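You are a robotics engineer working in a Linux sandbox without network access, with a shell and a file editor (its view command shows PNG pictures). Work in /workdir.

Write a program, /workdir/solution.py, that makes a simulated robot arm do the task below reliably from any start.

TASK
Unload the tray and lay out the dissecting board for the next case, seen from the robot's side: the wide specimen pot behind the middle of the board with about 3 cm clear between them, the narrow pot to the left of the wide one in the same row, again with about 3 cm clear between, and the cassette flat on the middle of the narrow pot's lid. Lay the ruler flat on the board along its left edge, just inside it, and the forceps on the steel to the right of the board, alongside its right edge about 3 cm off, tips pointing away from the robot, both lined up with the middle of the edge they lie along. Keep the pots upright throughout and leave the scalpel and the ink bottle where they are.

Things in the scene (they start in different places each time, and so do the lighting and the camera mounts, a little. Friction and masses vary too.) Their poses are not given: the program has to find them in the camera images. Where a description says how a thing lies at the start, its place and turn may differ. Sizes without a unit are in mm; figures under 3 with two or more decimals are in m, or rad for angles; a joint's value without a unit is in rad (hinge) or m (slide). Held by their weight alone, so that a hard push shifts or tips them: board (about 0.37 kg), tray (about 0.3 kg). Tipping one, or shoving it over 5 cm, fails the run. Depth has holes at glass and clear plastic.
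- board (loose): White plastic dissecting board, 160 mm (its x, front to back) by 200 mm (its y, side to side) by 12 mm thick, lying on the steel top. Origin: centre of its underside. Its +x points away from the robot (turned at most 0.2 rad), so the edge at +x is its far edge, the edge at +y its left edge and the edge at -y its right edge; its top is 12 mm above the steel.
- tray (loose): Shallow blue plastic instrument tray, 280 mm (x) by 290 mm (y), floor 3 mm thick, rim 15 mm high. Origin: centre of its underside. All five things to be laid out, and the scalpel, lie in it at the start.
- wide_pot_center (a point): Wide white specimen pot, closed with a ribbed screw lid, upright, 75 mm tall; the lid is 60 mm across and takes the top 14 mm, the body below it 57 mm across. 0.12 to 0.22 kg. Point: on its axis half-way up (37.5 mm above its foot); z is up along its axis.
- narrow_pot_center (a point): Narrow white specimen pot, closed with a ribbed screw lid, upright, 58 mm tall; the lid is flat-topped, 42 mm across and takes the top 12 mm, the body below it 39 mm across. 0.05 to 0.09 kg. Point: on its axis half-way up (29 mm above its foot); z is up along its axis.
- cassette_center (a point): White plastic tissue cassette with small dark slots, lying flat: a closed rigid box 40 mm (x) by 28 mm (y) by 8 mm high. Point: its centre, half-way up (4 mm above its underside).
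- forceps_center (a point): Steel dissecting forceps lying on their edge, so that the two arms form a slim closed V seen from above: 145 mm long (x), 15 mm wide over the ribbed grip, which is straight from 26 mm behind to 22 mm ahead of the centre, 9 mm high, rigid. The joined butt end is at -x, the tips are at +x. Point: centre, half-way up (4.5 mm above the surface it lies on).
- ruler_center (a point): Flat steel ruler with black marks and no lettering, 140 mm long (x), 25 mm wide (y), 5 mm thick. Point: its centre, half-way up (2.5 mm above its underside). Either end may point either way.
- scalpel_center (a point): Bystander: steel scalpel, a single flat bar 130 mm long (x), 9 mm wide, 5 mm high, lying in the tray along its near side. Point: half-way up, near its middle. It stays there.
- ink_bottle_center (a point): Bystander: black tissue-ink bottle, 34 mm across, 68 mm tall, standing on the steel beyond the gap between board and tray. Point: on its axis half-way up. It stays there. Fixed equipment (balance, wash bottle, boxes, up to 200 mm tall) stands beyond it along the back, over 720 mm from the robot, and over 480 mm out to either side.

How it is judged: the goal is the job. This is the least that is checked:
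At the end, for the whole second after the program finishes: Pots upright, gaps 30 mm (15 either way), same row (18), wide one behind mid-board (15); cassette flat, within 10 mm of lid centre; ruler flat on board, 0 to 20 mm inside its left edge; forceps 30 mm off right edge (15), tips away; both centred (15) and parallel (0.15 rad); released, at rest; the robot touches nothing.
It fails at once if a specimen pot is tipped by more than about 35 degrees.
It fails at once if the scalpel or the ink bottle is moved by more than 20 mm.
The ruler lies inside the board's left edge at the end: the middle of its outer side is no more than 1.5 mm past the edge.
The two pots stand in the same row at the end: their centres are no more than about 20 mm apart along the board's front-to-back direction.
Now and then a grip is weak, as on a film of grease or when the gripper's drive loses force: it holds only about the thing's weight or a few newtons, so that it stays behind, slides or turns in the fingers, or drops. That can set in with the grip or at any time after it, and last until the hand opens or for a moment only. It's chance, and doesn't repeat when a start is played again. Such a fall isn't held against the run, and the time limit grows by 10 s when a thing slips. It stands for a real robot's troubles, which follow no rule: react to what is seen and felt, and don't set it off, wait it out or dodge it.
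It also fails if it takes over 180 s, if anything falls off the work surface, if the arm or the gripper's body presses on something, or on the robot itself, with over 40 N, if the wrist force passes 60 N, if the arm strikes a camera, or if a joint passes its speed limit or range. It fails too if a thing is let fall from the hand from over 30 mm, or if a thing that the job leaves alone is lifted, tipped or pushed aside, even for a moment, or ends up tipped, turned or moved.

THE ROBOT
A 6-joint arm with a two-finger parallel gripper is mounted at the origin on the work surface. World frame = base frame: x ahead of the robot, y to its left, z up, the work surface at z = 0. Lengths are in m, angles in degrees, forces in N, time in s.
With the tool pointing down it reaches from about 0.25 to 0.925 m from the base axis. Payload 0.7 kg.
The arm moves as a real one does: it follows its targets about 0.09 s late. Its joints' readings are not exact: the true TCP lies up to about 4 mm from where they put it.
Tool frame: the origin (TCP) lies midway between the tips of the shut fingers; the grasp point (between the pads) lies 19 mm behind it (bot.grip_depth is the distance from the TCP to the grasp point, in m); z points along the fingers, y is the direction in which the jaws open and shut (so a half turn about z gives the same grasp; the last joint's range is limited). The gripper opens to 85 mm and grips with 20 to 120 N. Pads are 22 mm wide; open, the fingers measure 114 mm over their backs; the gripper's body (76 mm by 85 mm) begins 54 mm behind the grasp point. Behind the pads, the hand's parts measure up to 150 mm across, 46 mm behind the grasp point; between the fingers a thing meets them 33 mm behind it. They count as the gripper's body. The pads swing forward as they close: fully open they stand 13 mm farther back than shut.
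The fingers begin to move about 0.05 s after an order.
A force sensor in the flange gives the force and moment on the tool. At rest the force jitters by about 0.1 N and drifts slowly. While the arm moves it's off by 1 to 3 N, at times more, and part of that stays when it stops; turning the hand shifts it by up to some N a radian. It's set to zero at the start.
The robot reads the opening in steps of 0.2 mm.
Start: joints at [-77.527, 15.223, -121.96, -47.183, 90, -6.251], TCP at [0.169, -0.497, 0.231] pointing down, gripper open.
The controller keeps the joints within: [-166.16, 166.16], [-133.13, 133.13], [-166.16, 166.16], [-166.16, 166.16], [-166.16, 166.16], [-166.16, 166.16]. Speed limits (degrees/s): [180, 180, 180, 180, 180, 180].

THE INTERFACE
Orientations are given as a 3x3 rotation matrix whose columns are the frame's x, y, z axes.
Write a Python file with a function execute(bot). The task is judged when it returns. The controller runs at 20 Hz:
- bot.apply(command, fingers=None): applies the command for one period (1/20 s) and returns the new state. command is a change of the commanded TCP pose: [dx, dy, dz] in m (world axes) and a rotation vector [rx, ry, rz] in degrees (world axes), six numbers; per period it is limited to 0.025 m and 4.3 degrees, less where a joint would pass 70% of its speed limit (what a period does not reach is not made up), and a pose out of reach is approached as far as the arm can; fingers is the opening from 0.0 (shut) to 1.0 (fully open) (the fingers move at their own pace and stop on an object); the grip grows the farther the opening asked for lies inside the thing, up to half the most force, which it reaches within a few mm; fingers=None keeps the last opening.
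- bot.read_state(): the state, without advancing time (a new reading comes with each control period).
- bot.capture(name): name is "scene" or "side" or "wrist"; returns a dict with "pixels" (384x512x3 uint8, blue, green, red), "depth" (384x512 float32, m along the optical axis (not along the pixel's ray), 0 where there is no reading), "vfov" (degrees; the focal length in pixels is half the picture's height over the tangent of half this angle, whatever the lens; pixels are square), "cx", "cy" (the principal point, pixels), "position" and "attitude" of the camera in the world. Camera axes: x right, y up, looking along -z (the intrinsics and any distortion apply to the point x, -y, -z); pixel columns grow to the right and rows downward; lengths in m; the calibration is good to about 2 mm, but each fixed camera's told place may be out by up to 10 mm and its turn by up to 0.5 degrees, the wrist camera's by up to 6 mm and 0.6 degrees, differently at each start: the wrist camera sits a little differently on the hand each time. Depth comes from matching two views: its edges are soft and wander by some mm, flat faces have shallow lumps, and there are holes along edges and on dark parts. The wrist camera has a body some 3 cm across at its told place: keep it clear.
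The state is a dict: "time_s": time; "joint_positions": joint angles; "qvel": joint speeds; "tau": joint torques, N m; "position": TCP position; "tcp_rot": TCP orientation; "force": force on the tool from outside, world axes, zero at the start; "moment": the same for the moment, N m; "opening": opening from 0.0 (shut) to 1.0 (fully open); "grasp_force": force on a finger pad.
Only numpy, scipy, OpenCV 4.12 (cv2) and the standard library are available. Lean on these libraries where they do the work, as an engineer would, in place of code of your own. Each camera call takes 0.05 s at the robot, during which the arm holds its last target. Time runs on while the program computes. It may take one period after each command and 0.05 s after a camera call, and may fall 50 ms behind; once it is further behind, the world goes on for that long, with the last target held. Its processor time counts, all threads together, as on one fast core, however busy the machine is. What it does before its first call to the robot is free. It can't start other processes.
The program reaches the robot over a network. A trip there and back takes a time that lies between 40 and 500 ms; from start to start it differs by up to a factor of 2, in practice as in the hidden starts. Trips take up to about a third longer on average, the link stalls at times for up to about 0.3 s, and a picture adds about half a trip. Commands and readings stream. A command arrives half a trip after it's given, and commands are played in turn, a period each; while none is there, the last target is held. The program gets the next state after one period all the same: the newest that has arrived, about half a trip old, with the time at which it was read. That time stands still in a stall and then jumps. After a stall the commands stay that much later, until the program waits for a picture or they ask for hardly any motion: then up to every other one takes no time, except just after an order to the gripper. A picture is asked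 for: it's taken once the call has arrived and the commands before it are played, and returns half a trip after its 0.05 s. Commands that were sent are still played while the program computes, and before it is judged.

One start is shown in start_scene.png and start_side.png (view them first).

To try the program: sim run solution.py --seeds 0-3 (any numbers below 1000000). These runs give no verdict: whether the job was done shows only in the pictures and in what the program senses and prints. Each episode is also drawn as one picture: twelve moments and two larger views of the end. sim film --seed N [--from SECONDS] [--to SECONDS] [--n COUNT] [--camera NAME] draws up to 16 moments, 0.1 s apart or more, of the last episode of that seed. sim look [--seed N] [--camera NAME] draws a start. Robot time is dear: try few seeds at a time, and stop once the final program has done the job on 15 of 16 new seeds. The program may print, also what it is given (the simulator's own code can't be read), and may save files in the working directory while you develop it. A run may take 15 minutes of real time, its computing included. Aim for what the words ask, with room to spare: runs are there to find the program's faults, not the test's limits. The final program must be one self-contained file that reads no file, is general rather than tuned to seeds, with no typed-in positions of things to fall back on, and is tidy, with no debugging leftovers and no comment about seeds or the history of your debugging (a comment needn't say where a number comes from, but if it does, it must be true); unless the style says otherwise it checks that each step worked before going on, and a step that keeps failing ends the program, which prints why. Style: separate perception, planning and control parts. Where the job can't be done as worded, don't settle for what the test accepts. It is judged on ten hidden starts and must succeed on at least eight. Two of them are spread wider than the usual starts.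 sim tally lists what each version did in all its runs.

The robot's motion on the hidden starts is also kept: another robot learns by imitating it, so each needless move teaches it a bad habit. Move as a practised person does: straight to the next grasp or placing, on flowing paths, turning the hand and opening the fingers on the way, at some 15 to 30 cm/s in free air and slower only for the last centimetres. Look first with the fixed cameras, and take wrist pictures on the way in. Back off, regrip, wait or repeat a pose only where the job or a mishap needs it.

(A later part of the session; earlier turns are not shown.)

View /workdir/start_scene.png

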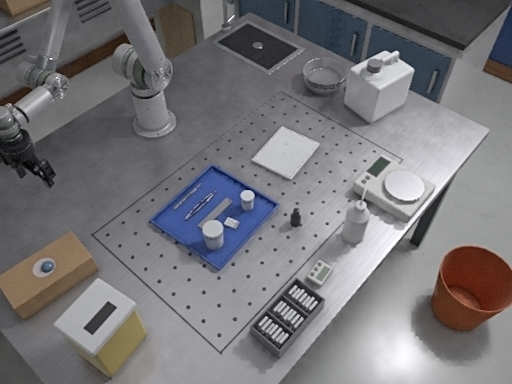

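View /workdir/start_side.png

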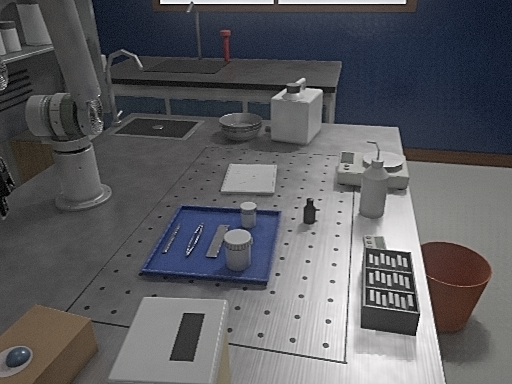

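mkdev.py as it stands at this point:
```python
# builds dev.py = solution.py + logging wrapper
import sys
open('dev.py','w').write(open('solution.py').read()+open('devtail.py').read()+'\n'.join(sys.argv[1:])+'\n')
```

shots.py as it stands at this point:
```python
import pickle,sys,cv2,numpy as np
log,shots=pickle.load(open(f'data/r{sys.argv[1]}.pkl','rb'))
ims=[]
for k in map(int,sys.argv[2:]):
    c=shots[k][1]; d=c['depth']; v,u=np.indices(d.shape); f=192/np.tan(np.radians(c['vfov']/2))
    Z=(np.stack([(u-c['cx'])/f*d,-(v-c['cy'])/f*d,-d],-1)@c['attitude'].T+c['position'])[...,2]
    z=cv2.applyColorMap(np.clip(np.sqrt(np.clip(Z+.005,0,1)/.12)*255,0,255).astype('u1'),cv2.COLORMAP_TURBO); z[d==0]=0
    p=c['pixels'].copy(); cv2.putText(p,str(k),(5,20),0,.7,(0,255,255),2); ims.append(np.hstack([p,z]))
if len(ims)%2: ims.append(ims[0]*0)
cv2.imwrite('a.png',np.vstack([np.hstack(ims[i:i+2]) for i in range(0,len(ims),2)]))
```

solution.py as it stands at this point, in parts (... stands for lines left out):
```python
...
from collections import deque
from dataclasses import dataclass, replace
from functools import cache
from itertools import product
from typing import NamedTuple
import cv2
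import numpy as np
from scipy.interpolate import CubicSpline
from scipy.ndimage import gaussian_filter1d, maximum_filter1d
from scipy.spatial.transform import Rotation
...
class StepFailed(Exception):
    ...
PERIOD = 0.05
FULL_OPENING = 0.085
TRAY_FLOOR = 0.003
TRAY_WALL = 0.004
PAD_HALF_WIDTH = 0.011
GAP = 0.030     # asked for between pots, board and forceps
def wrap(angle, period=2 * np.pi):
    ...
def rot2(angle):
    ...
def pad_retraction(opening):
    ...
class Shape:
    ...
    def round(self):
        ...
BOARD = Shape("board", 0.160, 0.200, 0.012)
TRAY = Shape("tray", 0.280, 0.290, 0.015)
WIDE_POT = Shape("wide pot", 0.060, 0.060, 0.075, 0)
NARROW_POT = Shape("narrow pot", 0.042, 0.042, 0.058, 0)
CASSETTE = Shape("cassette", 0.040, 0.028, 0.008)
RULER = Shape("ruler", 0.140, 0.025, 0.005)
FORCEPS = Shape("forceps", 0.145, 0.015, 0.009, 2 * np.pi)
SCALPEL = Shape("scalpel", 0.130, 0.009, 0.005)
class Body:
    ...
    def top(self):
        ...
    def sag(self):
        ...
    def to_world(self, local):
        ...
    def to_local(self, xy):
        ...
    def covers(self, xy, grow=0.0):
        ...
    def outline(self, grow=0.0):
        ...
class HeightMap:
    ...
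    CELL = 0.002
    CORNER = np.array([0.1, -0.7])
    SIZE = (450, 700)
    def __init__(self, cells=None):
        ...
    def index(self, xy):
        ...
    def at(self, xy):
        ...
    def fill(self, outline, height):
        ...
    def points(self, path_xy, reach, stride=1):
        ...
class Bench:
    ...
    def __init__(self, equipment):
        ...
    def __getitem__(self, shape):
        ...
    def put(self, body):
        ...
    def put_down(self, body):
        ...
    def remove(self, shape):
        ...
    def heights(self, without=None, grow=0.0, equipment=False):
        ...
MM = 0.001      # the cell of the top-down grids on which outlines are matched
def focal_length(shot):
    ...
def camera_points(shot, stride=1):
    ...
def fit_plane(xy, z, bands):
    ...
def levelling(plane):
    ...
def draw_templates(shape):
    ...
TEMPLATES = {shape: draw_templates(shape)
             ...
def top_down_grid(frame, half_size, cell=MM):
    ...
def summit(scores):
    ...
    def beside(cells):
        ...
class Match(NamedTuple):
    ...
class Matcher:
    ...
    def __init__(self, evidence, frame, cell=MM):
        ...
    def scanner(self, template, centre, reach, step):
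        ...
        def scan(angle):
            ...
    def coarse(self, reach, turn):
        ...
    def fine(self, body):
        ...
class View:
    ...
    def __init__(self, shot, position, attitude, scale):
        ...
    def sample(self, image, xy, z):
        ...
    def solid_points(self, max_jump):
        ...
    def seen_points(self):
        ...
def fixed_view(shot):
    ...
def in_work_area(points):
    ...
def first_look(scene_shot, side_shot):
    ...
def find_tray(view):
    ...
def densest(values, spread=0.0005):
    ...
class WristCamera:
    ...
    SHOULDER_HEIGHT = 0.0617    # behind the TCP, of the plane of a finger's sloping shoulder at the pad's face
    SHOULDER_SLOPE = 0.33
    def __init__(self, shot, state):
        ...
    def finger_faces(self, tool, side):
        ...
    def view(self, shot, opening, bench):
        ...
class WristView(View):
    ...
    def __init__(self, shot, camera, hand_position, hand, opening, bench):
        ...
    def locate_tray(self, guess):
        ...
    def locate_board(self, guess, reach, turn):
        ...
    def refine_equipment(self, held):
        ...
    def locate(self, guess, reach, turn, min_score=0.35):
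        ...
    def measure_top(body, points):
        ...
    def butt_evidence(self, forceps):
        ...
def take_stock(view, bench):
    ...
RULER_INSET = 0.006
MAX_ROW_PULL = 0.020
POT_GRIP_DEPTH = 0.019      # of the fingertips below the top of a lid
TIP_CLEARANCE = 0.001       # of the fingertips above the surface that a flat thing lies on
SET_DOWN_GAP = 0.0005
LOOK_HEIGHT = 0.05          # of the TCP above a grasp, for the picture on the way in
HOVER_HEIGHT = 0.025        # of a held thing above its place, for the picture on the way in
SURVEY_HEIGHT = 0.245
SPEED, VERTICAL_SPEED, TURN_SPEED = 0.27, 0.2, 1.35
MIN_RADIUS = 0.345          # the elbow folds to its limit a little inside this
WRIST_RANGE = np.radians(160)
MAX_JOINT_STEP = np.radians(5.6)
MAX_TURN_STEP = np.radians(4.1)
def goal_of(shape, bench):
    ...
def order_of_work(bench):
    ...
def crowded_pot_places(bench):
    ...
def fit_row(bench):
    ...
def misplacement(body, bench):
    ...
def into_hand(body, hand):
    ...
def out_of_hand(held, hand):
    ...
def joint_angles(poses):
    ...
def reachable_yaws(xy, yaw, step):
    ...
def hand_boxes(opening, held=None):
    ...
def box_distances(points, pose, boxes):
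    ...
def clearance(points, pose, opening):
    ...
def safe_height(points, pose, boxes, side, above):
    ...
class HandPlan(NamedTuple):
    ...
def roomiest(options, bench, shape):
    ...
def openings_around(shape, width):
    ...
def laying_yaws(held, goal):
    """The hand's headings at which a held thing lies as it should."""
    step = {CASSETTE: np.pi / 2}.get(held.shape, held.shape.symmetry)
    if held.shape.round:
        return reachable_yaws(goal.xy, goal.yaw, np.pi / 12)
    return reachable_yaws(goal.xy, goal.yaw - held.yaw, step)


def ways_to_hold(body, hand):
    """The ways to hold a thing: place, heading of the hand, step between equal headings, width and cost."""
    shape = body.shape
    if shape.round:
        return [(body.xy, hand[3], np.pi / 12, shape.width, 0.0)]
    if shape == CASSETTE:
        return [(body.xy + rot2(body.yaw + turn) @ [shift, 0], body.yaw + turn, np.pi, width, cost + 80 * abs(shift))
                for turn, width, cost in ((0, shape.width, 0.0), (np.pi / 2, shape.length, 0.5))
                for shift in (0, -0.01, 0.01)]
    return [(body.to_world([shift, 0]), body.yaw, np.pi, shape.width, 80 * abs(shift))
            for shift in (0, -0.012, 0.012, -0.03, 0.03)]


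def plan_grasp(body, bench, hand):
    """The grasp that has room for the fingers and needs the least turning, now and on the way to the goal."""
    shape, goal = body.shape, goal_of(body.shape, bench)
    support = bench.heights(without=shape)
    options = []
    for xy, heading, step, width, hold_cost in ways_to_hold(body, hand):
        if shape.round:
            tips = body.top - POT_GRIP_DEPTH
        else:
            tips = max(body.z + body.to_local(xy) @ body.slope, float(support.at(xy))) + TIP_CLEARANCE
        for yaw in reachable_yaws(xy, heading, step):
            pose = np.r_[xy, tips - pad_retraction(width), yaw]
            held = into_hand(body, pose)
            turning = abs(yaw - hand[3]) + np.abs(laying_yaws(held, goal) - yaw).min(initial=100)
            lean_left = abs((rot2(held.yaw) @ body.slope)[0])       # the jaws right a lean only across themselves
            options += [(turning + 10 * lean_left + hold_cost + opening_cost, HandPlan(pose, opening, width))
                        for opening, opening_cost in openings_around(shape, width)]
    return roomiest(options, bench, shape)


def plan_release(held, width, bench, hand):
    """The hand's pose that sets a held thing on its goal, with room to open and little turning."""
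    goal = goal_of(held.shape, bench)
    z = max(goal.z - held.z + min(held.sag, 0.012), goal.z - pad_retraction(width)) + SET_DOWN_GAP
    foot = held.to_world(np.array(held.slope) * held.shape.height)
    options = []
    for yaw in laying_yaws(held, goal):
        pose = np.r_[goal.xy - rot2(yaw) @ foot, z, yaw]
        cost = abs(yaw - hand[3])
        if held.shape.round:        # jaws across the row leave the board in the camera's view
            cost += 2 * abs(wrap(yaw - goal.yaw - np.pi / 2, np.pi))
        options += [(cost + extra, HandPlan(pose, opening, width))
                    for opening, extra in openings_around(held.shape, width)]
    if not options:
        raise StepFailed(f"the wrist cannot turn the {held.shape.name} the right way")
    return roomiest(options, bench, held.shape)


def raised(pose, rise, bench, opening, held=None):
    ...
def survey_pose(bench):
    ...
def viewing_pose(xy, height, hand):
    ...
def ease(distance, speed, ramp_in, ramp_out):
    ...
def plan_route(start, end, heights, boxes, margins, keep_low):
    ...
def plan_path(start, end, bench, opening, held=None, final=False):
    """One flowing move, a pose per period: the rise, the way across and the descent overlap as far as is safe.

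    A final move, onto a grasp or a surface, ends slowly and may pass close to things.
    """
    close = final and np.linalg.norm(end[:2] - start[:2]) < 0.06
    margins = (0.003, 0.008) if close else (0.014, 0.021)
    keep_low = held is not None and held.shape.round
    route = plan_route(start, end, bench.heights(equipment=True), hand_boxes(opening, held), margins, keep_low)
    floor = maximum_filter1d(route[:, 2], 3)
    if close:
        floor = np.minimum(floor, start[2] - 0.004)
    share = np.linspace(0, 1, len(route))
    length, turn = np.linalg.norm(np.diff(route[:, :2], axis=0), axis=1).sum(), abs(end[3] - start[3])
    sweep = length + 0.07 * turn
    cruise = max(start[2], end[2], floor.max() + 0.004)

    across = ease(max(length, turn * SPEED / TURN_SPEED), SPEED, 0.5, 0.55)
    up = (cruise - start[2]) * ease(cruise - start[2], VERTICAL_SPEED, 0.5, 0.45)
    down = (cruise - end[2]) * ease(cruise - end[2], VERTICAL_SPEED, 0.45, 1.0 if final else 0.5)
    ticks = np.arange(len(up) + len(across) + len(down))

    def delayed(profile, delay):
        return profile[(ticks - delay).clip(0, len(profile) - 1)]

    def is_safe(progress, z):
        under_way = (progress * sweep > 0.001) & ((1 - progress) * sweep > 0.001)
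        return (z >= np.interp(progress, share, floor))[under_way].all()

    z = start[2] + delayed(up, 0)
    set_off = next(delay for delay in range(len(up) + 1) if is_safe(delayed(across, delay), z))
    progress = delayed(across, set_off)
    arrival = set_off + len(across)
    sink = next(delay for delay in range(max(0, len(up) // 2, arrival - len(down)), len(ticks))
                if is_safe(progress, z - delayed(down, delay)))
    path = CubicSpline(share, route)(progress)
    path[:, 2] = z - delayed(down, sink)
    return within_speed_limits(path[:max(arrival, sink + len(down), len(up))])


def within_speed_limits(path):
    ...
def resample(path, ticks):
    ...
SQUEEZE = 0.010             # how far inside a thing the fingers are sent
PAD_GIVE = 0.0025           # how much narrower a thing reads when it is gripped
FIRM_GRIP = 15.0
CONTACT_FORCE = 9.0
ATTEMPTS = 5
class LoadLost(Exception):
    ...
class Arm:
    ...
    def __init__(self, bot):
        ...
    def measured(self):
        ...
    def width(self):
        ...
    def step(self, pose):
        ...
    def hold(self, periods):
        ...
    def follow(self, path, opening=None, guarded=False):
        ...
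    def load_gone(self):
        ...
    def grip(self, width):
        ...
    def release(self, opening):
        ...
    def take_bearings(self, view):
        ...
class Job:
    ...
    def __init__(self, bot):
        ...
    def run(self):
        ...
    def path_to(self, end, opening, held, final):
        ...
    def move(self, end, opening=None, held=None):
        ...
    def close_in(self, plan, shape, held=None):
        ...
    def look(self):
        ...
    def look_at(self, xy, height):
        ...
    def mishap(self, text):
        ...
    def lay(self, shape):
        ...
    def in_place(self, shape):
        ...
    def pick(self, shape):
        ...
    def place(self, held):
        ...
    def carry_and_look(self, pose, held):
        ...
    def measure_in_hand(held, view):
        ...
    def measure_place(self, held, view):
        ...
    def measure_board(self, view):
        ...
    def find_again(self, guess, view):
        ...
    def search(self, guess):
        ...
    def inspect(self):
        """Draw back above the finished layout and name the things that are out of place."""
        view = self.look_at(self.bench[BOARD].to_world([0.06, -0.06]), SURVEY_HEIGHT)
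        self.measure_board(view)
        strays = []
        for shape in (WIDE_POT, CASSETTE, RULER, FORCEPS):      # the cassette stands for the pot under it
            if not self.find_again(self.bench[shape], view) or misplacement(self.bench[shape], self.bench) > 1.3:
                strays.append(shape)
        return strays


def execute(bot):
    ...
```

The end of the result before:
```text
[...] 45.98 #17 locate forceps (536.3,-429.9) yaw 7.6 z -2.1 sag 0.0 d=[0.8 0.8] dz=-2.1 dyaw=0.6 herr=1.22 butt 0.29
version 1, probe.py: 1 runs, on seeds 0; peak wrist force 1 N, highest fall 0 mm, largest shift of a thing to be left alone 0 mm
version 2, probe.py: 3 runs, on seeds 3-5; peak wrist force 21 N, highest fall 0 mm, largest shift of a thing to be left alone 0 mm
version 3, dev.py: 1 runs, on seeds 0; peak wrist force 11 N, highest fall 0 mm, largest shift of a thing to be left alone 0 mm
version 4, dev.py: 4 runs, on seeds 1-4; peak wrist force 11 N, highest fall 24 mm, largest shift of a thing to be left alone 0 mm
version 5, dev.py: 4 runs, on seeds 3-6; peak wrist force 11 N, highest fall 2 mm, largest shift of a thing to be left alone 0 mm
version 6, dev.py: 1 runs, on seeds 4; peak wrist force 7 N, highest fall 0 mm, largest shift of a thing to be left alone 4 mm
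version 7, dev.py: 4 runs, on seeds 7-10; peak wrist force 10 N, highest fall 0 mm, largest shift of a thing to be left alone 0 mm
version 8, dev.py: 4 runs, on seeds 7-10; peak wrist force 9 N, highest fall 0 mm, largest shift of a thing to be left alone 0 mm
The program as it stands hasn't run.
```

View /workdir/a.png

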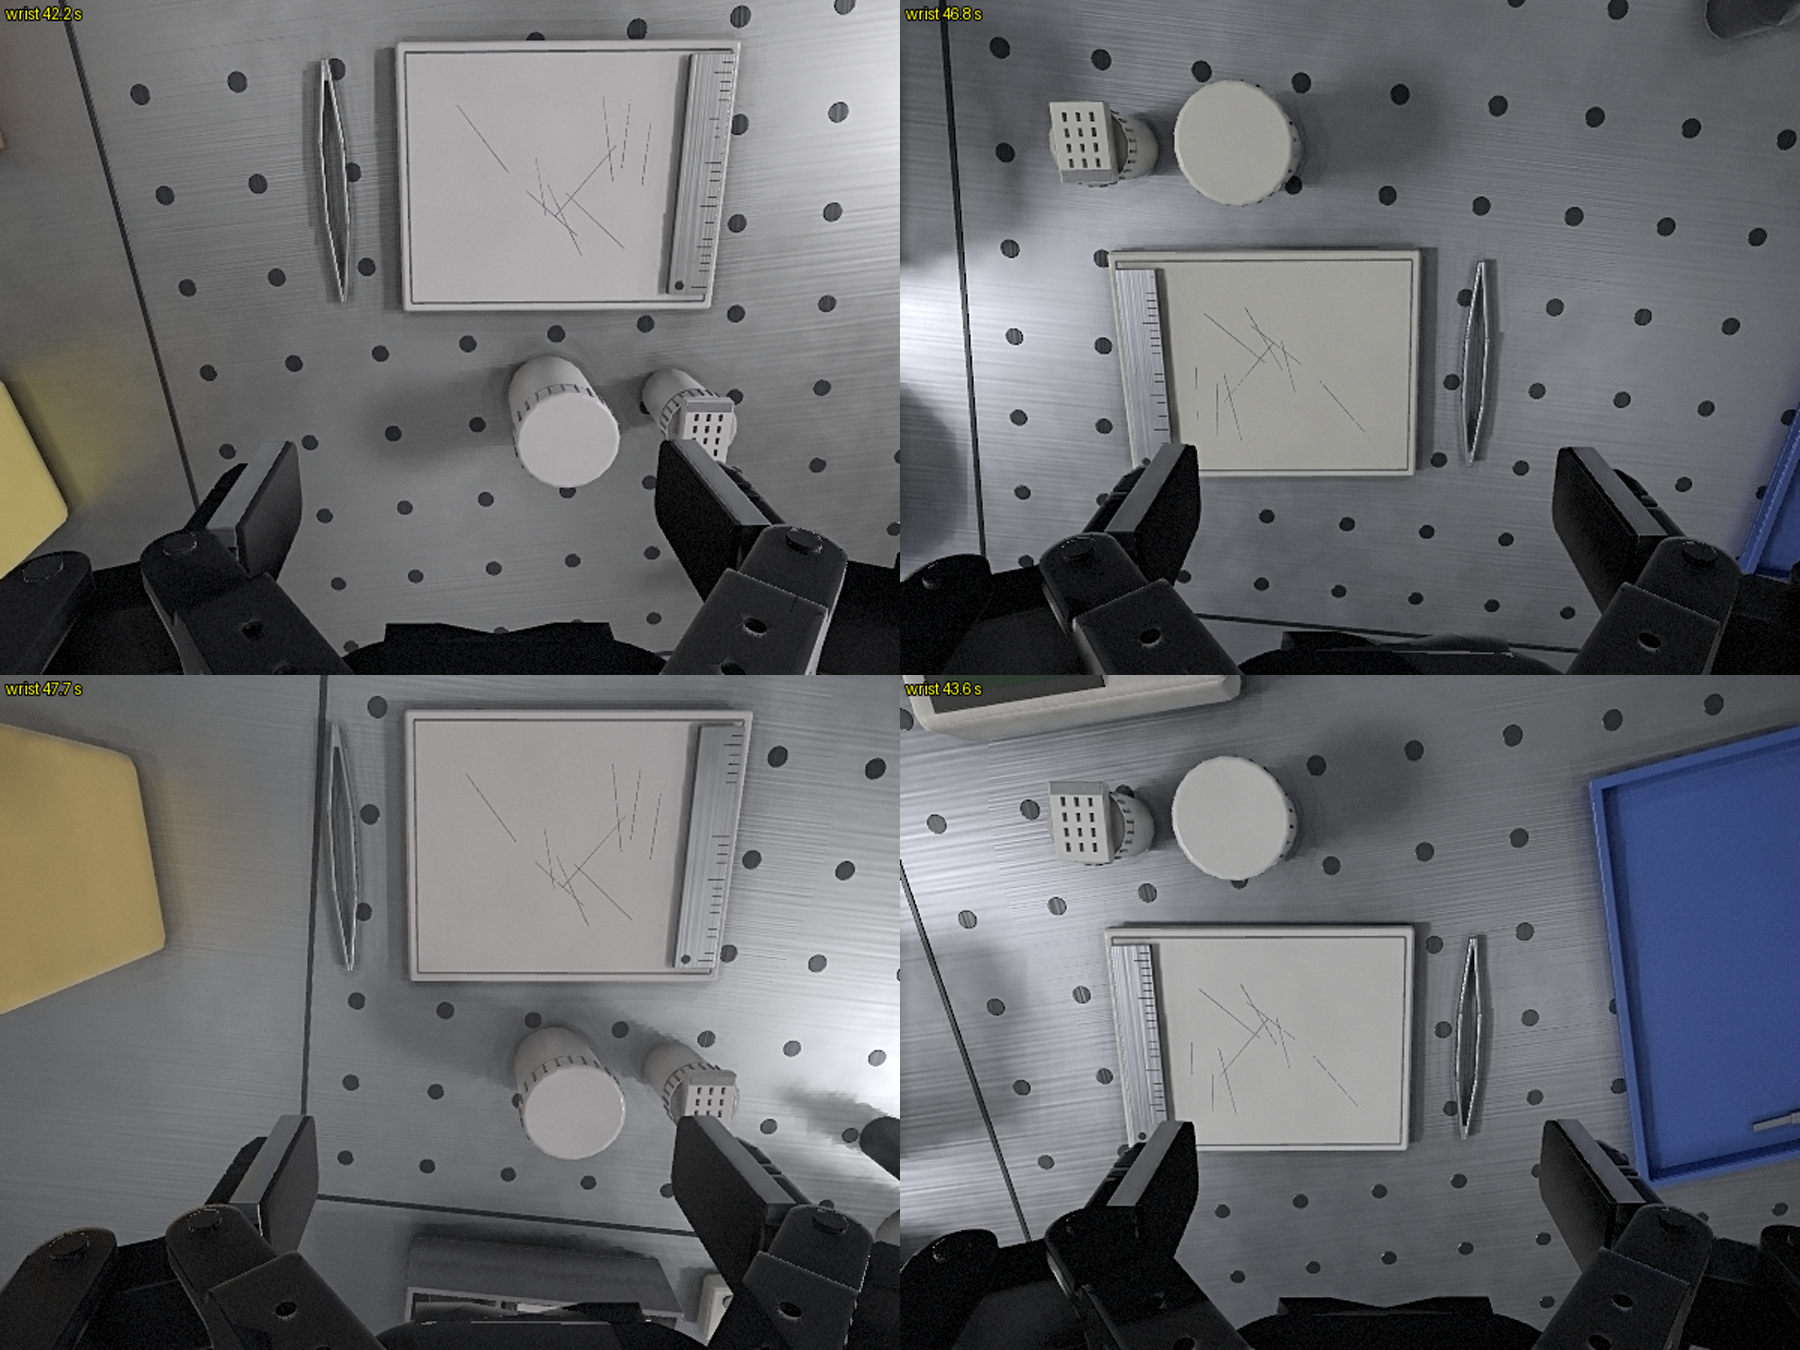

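```bash
cd /workdir; python3 - <<'E'
s=open('solution.py').read()
def rep(a,b):
    global s
    assert s.count(a)==1,(s.count(a),a); s=s.replace(a,b)
rep('''def ways_to_hold(body, hand):''','''def turn_cost(start, end):
    """The turn between two headings, plus a little for ending with the camera towards the robot."""
    return np.abs(end - start) + 0.6 * np.maximum(np.abs(end) - np.pi / 2, 0)


def ways_to_hold(body, hand):''')
rep("turning = abs(yaw - hand[3]) + np.abs(laying_yaws(held, goal) - yaw).min(initial=100)","turning = turn_cost(hand[3], yaw) + turn_cost(yaw, laying_yaws(held, goal)).min(initial=100)")
rep("        cost = abs(yaw - hand[3])\n","        cost = turn_cost(hand[3], yaw)\n")
rep("to_world([0.06, -0.06])","to_world([0.065, -0.05])")
open('solution.py','w').write(s)
E
cat > plot.py <<'E'
import pickle,sys,cv2,numpy as np
log,shots=pickle.load(open(f'data/r{sys.argv[1]}.pkl','rb'))
t=np.array([l[2]['time_s'] for l in log]); P=np.array([l[2]['position'] for l in log]); k=np.r_[True,np.diff(t)>0]; t,P=t[k],P[k]
w=np.array([l[2]['opening'] for l in log])[k]; j=np.array([l[2]['joint_positions'] for l in log])[k]
v=np.r_[0,np.linalg.norm(np.diff(P,axis=0),axis=1)/np.diff(t)]
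im=np.full((1000,1900,3),255,'u1'); sx=1880/t[-1]
def pl(x,y,c): cv2.polylines(im,[np.c_[x,y].astype('i4')],False,c,1,cv2.LINE_AA)
pl(t*sx,300-v*800,(0,0,255)); pl(t*sx,300-P[:,2]*1000,(255,0,0)); pl(t*sx,400-w*85,(0,128,0)); pl(t*sx,400-(j[:,0]-j[:,5])/2,(128,0,128))
for y in(.15,.3): pl([0,1900],[300-y*800]*2,(200,200,200))
pl(500-P[:,1]*900,1150-P[:,0]*900,(0,0,0)); pl(1400-P[:,1]*900,950-P[:,2]*1500,(0,0,0)); cv2.imwrite('a.png',im)
E
python3 mkdev.py; sim run dev.py --seeds 4;  sim tally | tail -2; ls -t data/r*.txt | head -1 | xargs tail -12; python3 plot.py 461_-266
```

View /workdir/a.png

```text
seed 4: ran (44.45 s, 0.63 s of it while the program computed)
  peaks (forces smoothed over 0.04 s; joint_speed as a share of its limit): {'wrist_N': 6.86, 'joint_speed': 0.5}
  printed:
    Equipment stands in the pots' row: the narrow pot goes 20 mm and the wide pot 10 mm nearer the board than asked.
    OK
    narrow pot [-0.   0.4]  z0; wide pot [-0.1 -2.7]  z0; cassette [-0.9 -3.1] 89.5 z-0; ruler [ 0.  -1.3] 0.0 z0; forceps [-2.1 -1.1] 0.0 z0; 570_-120
seed 4 drawn, picture: /workdir/pics/film_23_4.png
1 run
version 9, dev.py: 1 runs, on seeds 4; peak wrist force 7 N, highest fall 0 mm, largest shift of a thing to be left alone 0 mm
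The program as it stands hasn't run.
39.77 #15 move True 44 [551.  57.  27.] -9 zmax 41
39.77 #16 locate forceps (552.1,54.8) yaw -9.4 z 27.0 sag 0.0 d=[0.2 0.2] dz=-0.6 dyaw=0.0 herr=0.10 butt 0.00
39.77 #16 board board (570.3,186.5) yaw -9.1 z 0.0 sag 0.0
40.73 #16 move True 17 [549.  57.   2.] -9 zmax 27
40.92 #16 release F [ 0. -1. -1. -1. -1.  5.  3.  2. -1. -0.] track [-0.8 -0.1 -0.5]
40.92 #17 locate forceps (548.5,56.5) yaw -9.1 z -0.3 sag 0.0 d=[-1.  -0.1] dz=-0.3 dyaw=0.0 herr=0.06 butt 0.00
42.83 #17 move True 35 [627. 127. 245.] -9 zmax 245
42.83 #18 board board (572.8,186.5) yaw -9.1 z 0.0 sag 0.0
42.83 #18 locate wide pot (700.7,163.3) yaw 158.7 z -0.6 sag 0.0 d=[ 0.2 -1.7] dz=-0.6 dyaw=0.0 herr=0.51 
42.83 #18 locate cassette (702.7,244.9) yaw 80.3 z 57.7 sag 0.0 d=[-0.8 -2.8] dz=-0.3 dyaw=0.0 herr=0.51 
42.83 #18 locate ruler (585.5,265.8) yaw -9.1 z 11.9 sag 0.0 d=[ 0.5 -1.4] dz=-0.1 dyaw=0.0 herr=0.51 
42.83 #18 locate forceps (549.7,56.0) yaw -9.1 z -2.0 sag 0.0 d=[ 1.2 -0.5] dz=-2.0 dyaw=0.0 herr=0.51 butt 0.52
```

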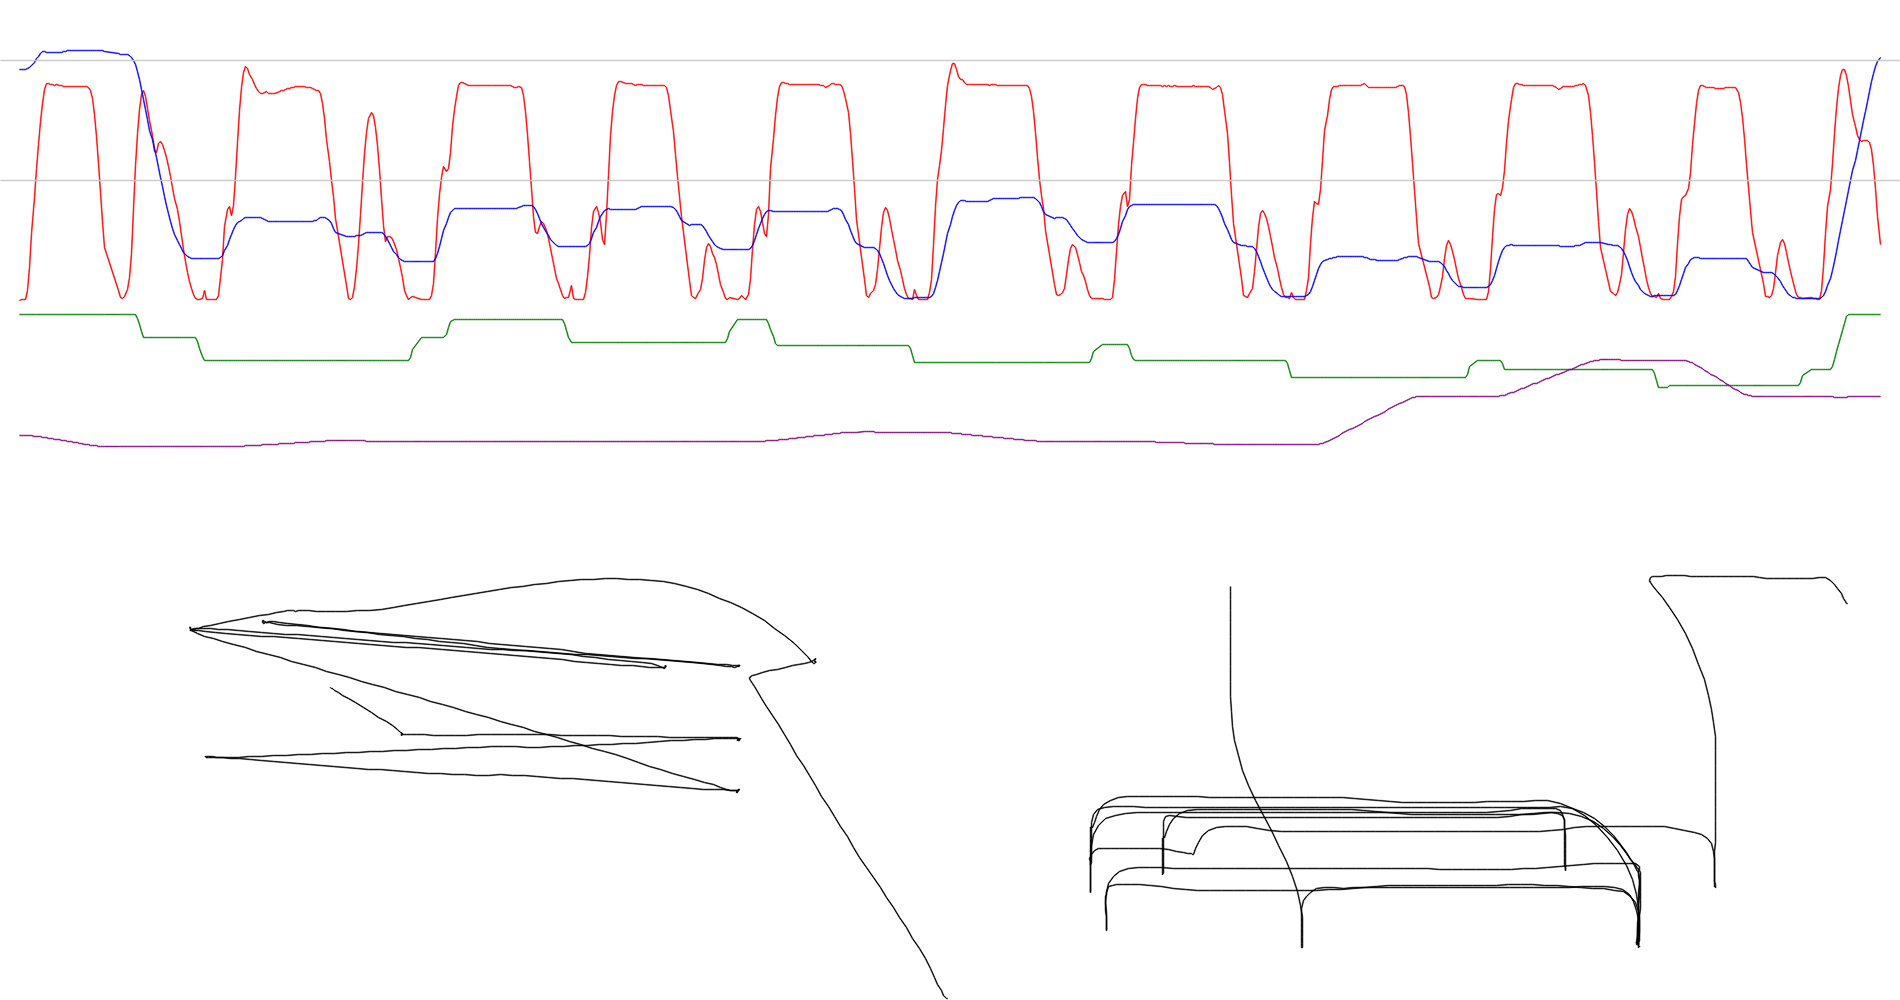

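```bash
cd /workdir; python3 - <<'E'
s=open('solution.py').read()
a="    cruise = max(start[2], end[2], floor.max() + 0.004)"
assert a in s
s=s.replace(a,"    cruise = max(start[2], end[2], floor.max() + (0.004 if keep_low or close else 0.01))")
open('solution.py','w').write(s)
E
python3 mkdev.py "$(cat <<'E'
_n={}
def INJECT(s,c,f):
    g=s.job.arm.gripped
    if g is None: return f
    key=min((60,42,28,25,15),key=lambda w:abs(w-g*1000)); _n[key]=_n.get(key,0)+1
    t0={60:27,42:30,28:32}.get(key,10**6)
    return (g+.002)/.085 if t0<=_n[key]<t0+5 else f
E
)"; sim run dev.py --seeds 6-7; sim tally | tail -2
```

```text
seed 6: ran (16.07 s, 0.13 s of it while the program computed)
  peaks (forces smoothed over 0.04 s; joint_speed as a share of its limit): {'wrist_N': 6.44, 'joint_speed': 0.42}
  printed:
    7.4 s: the narrow pot slipped from the fingers
    Stopped there is no room for the fingers around the narrow pot
    narrow pot [ 225.8 -127.9]  z79; wide pot [ -52.8 -275.6]  z3; cassette [-297.9 -381.8] 79.2 z-55; ruler [   9.7 -439.7] 86.0 z-9; forceps [ -44.5 -223.2] 95.7 z3; 467_-222
seed 7: ran (15.07 s, 0.19 s of it while the program computed)
  peaks (forces smoothed over 0.04 s; joint_speed as a share of its limit): {'wrist_N': 9.85, 'joint_speed': 0.23}
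  printed:
    8.6 s: the wide pot slipped from the fingers
    Stopped the wide pot cannot be found standing anywhere near
    wide pot [-65.9 213.1]  z0; narrow pot [-12.9 265.7]  z3; cassette [-6.4 64. ] -2.6 z-55; ruler [ 23.7 325.3] -77.5 z-9; forceps [-30.5 532.3] 92.3 z3; 469_231
seed 6 drawn, picture: /workdir/pics/film_25_6.png
seed 7 drawn, picture: /workdir/pics/film_25_7.png
2 run
version 10, dev.py: 2 runs, on seeds 6-7; peak wrist force 10 N, highest fall 17 mm, largest shift of a thing to be left alone 0 mm
The program as it stands hasn't run.
```

```bash
cd /workdir; tail -8 data/r467_-222.txt; tail -11 data/r469_231.txt; sim film --seed 7 --from 8.0 --to 9.5 --n 16 --camera side;  sim film --seed 6 --from 6.8 --to 8.3 --n 16 --camera side; python3 shots.py 467_-222 4 5; cp a.png b.png; python3 shots.py 469_231 4 5; python3 -c "
import cv2,numpy as np;cv2.imwrite('a.png',np.vstack([cv2.imread('b.png'),cv2.imread('a.png')]))"
```

View /workdir/a.png

```text
9.47 #4 move True 22 [674. -35. 260.] -94 zmax 260
9.47 #5 locate None  
10.66 #5 move True 21 [ 666. -155.  260.] -94 zmax 260
10.66 #6 locate None  
12.28 #6 move True 30 [682.  85. 260.] -94 zmax 260
12.28 #7 locate narrow pot (830.2,54.9) yaw 86.4 z 83.7 sag 28.6 d=[148.1 -29.8] dz=80.7 dyaw=0.0 herr=0.55 
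14.56 #7 move True 43 [830.  55. 177.] 26 zmax 260
14.56 #8 locate narrow pot (840.7,59.3) yaw 86.4 z 79.5 sag 34.2 d=[10.5  4.3] dz=-4.3 dyaw=0.0 herr=0.07 
4.07 #3 locate forceps (409.5,222.8) yaw 88.0 z 1.2 sag 0.0 d=[-59.5  -8.2] dz=-1.8 dyaw=-7.7 herr=0.74 butt 0.55
6.12 #3 move True 36 [539. 320.  54.] 94 zmax 244
6.47 #3 grip True 57.8 F 64.1 track [0.3 1.3 0. ]
9.43 #3 move True 18 [500.  34. 150.] 88 zmax 150
9.43 #4 locate None  
10.65 #4 move True 22 [500.  34. 260.] 88 zmax 260
10.65 #5 locate None  
11.82 #5 move True 21 [505. 154. 260.] 88 zmax 260
11.82 #6 locate None  
13.51 #6 move True 30 [495. -86. 260.] 88 zmax 260
13.51 #7 locate None  
picture: /workdir/pics/part_0_7.png
picture: /workdir/pics/part_1_6.png
```

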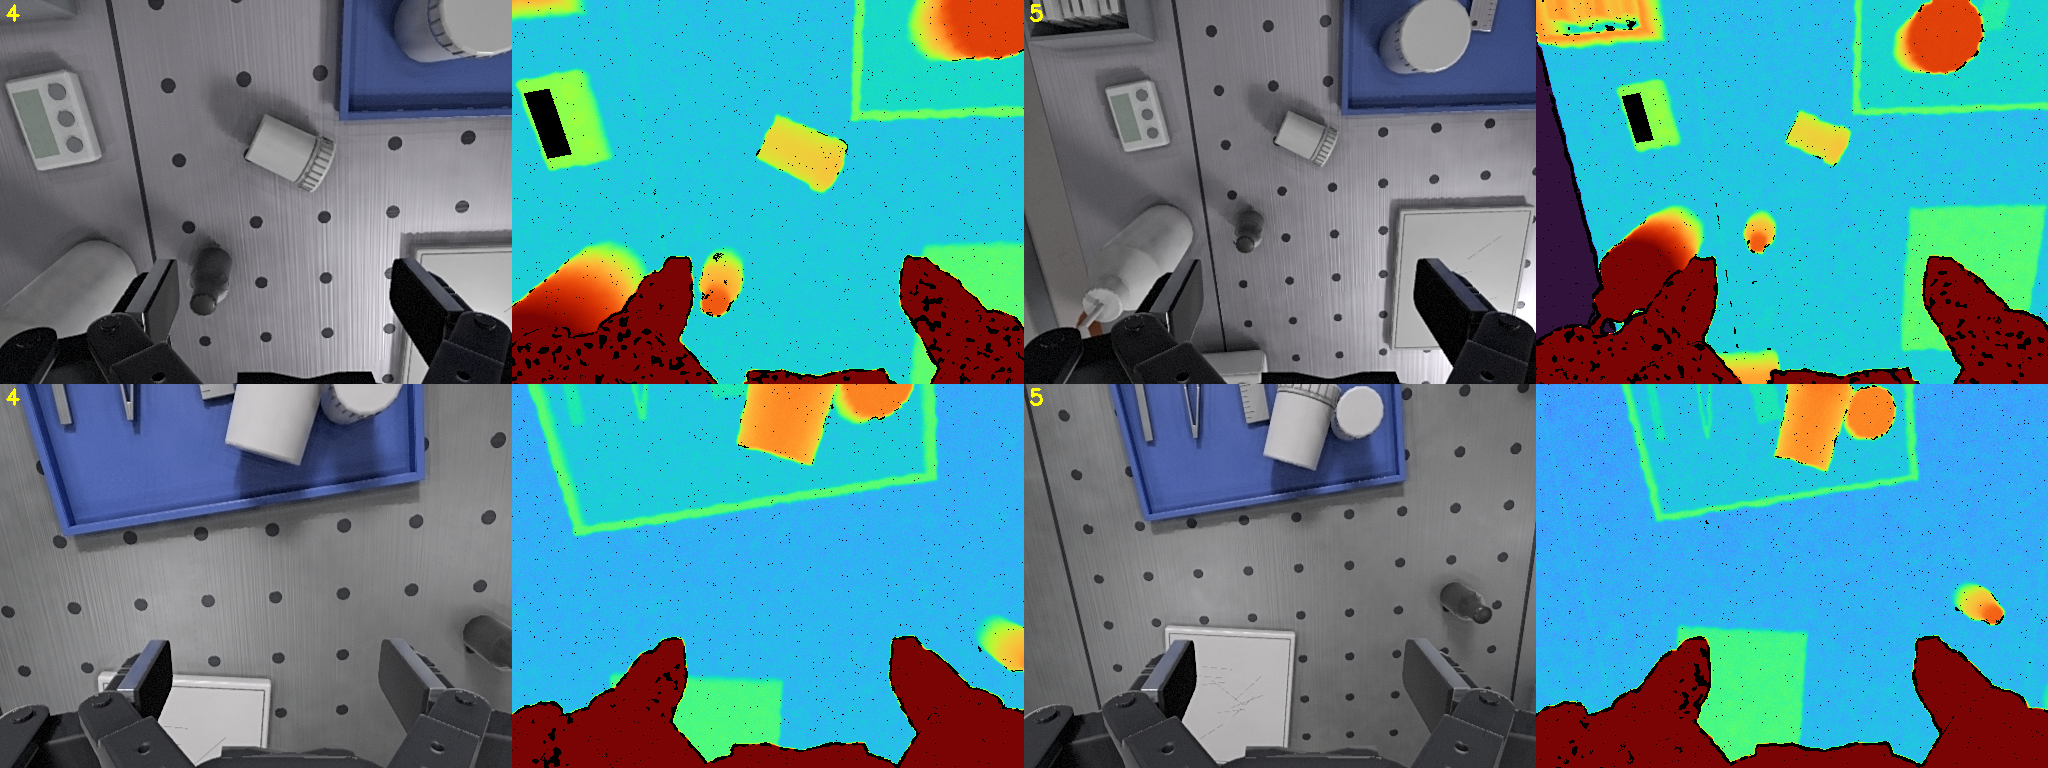

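View /workdir/pics/part_0_7.png

View /workdir/pics/part_1_6.png

```bash
cd /workdir; python3 - <<'E'
import pickle,numpy as np
np.set_printoptions(precision=1,suppress=True,linewidth=200)
for r,a,b in(('467_-222',6.2,7.3),('469_231',7.4,8.5)):
  log,shots=pickle.load(open(f'data/r{r}.pkl','rb'))
  for c,f,s,p,h in log:
    t=s['time_s']
    if a<t<b: print('%.2f'%t,s['position']*1000,'%.1f %.1f F%.1f'%(f*85,s['opening']*85,s['grasp_force']),s['force'])
E
```

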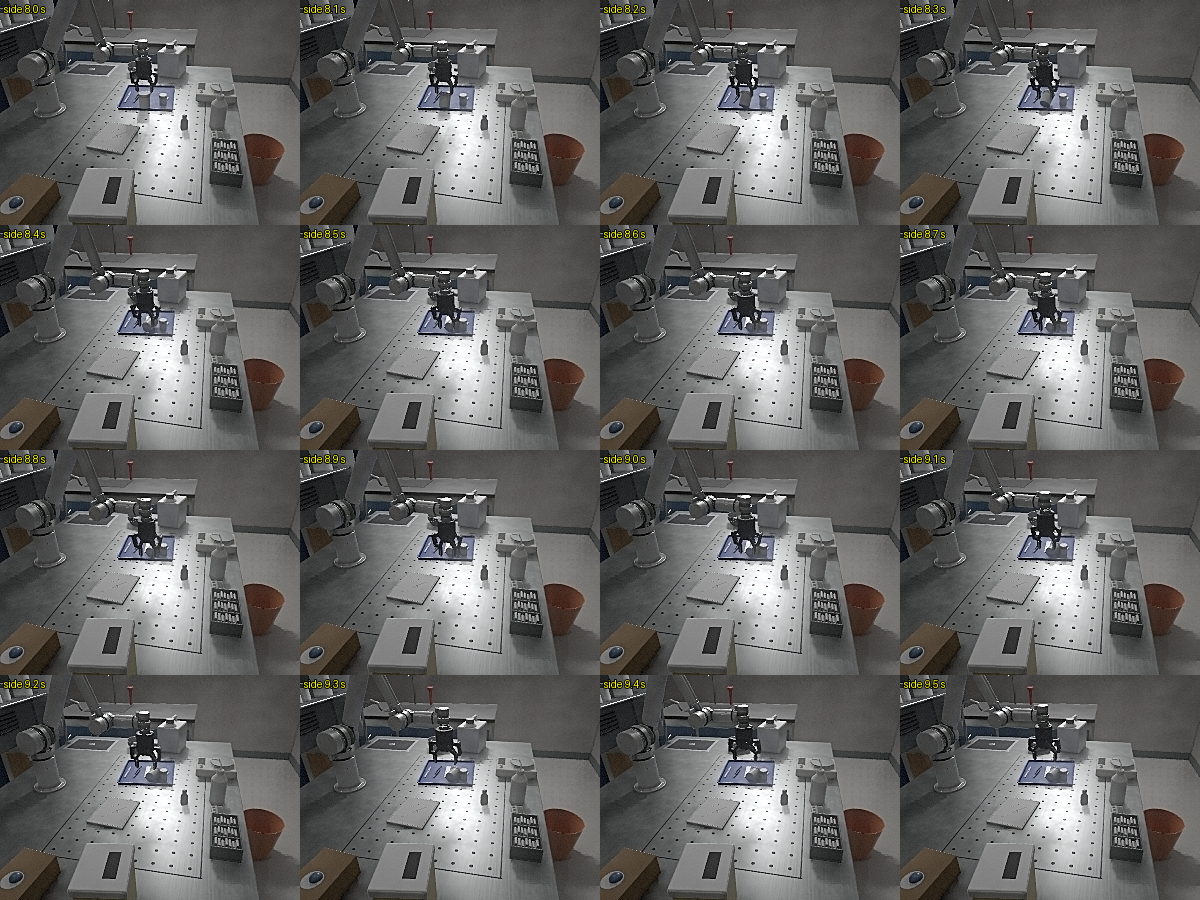

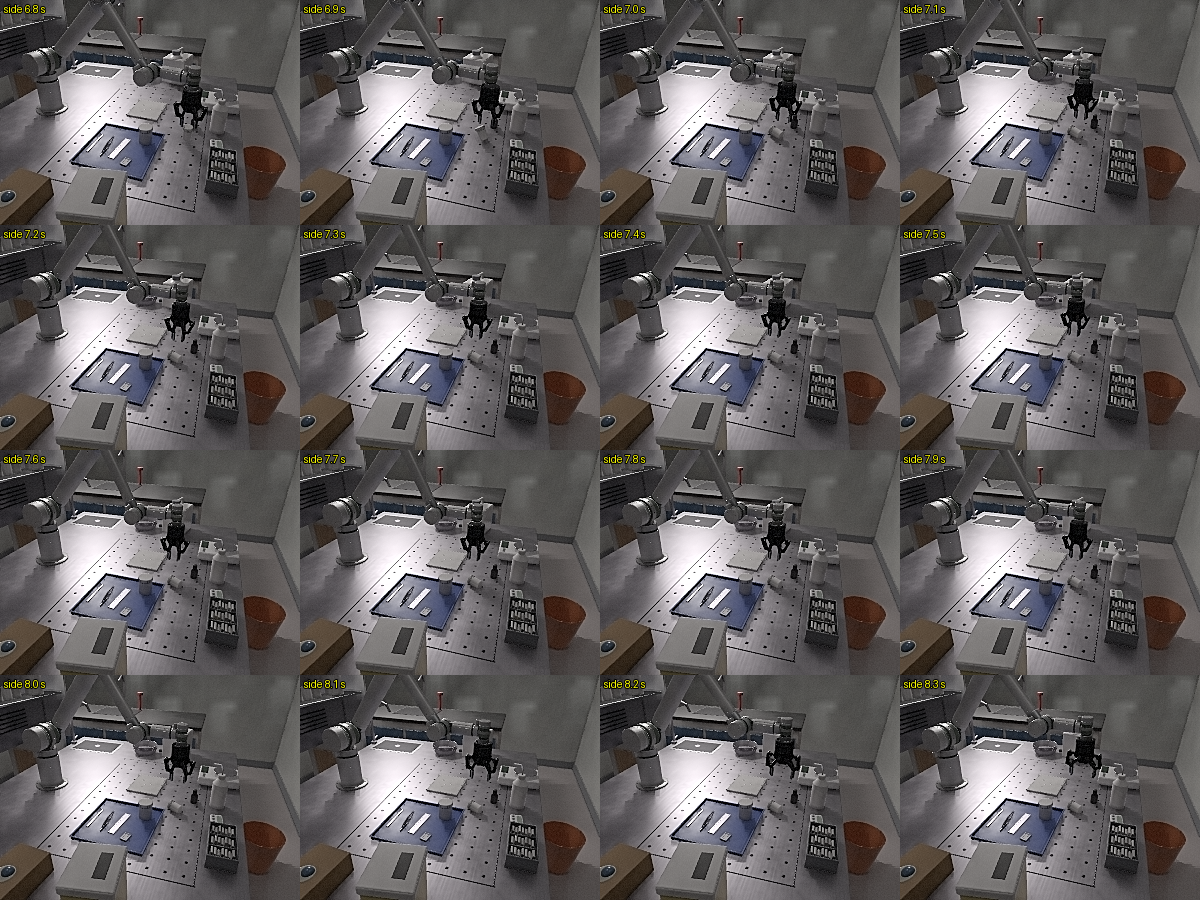

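```text
6.25 [ 678.  -198.4   82.6] 32.2 39.5 F60.4 [ 0.9 -0.3  2. ]
6.30 [ 691.3 -191.6   82.3] 32.2 39.5 F60.4 [ 1.5 -1.1 -0.5]
6.35 [ 702.1 -184.3   82.1] 32.2 39.5 F60.4 [ 0.6 -0.1  0.2]
6.40 [ 710.6 -176.6   82. ] 32.2 39.5 F60.4 [-0.1 -0.9 -0.8]
6.45 [ 717.  -168.5   81.9] 32.2 39.5 F60.4 [ 0.8 -2.  -1.4]
6.50 [ 721.5 -159.9   81.7] 32.2 39.5 F60.4 [ 1.  -1.1 -1. ]
6.55 [ 724.2 -150.7   81.3] 32.2 39.5 F60.4 [ 1.2 -2.4  0.2]
6.60 [ 726.1 -141.2   81.2] 32.2 39.5 F60.4 [ 2.1 -3.3 -0.2]
6.65 [ 726.3 -131.3   79.9] 44.2 39.5 F60.4 [ 0.7 -1.8 -0.9]
6.70 [ 723.7 -120.9   77.3] 44.2 39.5 F60.4 [ 2.  -0.4 -2.3]
6.75 [ 719.5 -110.2   75.5] 44.2 40.9 F13.9 [ 1.4 -0.1 -2.1]
6.80 [714.9 -99.7  75. ] 44.2 44.2 F0.0 [ 2.3 -1.   1.1]
6.85 [709.7 -89.2  75.2] 44.2 44.2 F0.0 [ 1.1 -0.6  1.3]
6.90 [703.6 -78.6  75.4] 32.2 44.2 F0.0 [ 1.4 -3.3  0.1]
6.95 [696.8 -67.8  75.6] 32.2 44.2 F0.0 [ 1.3 -0.7  1.9]
7.00 [689.5 -56.9  75.7] 32.2 42.8 F0.0 [-0.3 -1.9  0.7]
7.05 [681.8 -46.   75.8] 32.2 35.9 F0.0 [ 0.3 -0.3  1.4]
7.10 [673.9 -35.   75.9] 32.2 32.4 F0.0 [ 0.2 -0.4  1. ]
7.15 [665.9 -24.   75.9] 32.2 32.2 F0.0 [ 1.3 -2.   0.7]
7.20 [658.  -13.1  76. ] 32.2 32.2 F0.0 [ 2.  -1.5 -0.8]
7.25 [650.4  -2.3  76.1] 32.2 32.2 F0.0 [ 0.5 -0.7 -1.2]
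7.42 [487.4 246.4  91.6] 50.3 57.5 F64.3 [-5.1 -2.5 -2.3]
7.47 [482.4 233.6  91.6] 50.3 57.5 F64.3 [-5.4 -1.  -2.7]
7.53 [478.4 220.9  91.6] 50.3 57.5 F64.3 [-4.8 -2.2 -1.4]
7.58 [475.4 208.3  91.6] 50.3 57.5 F64.3 [-4.7 -0.8 -1.5]
7.62 [473.2 195.7  91.6] 50.3 57.5 F64.3 [-3.7  0.3 -2.7]
7.67 [471.9 183.1  91.6] 50.3 57.5 F64.3 [-4.1  0.2 -2.8]
7.72 [471.4 170.6  91.6] 50.3 57.5 F64.3 [-4.  -1.4 -3.5]
7.78 [471.6 158.   91.6] 50.3 57.5 F64.3 [-3.4 -0.8 -1.9]
7.83 [472.5 145.5  91.6] 62.3 57.5 F64.3 [-4.7 -1.5 -3.4]
7.88 [474.  133.1  91.6] 62.3 57.5 F64.3 [-4.6 -0.6  0.2]
7.92 [476.  120.6  91.6] 62.3 60.1 F0.0 [-5.9 -0.9 -0.9]
7.97 [478.9 108.2  91.8] 62.3 62.2 F0.0 [-5.4 -1.3  2.8]
8.02 [481.2  97.8  91.8] 62.3 62.2 F0.0 [-4.9 -1.6  1.5]
8.07 [483.9  83.2  91.8] 50.3 62.2 F0.0 [-6.4  0.3  0.9]
8.12 [486.9  70.8  92.1] 50.3 62.2 F0.0 [-5.6 -0.3 -0.1]
8.18 [490.9  58.5  92.8] 50.3 59.9 F0.0 [-6.8 -0.6 -1.8]
8.22 [495.5  46.1  93.8] 50.3 52.9 F0.0 [-3.3 -0.3  0.1]
8.28 [500.2  33.8  94.5] 50.3 50.3 F0.0 [-4.6 -1.6 -0.3]
8.32 [504.9  21.4  94.8] 50.3 50.3 F0.0 [-4.6 -1.1 -1.8]
8.38 [509.6   9.   95. ] 50.3 50.3 F0.0 [-5.8 -1.5 -2.6]
8.43 [514.1  -3.1  95. ] 50.3 50.3 F0.0 [-5.4 -0.3 -0.5]
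8.47 [518.2 -14.1  95. ] 50.3 50.3 F0.0 [-6.  -0.8 -0.2]
```

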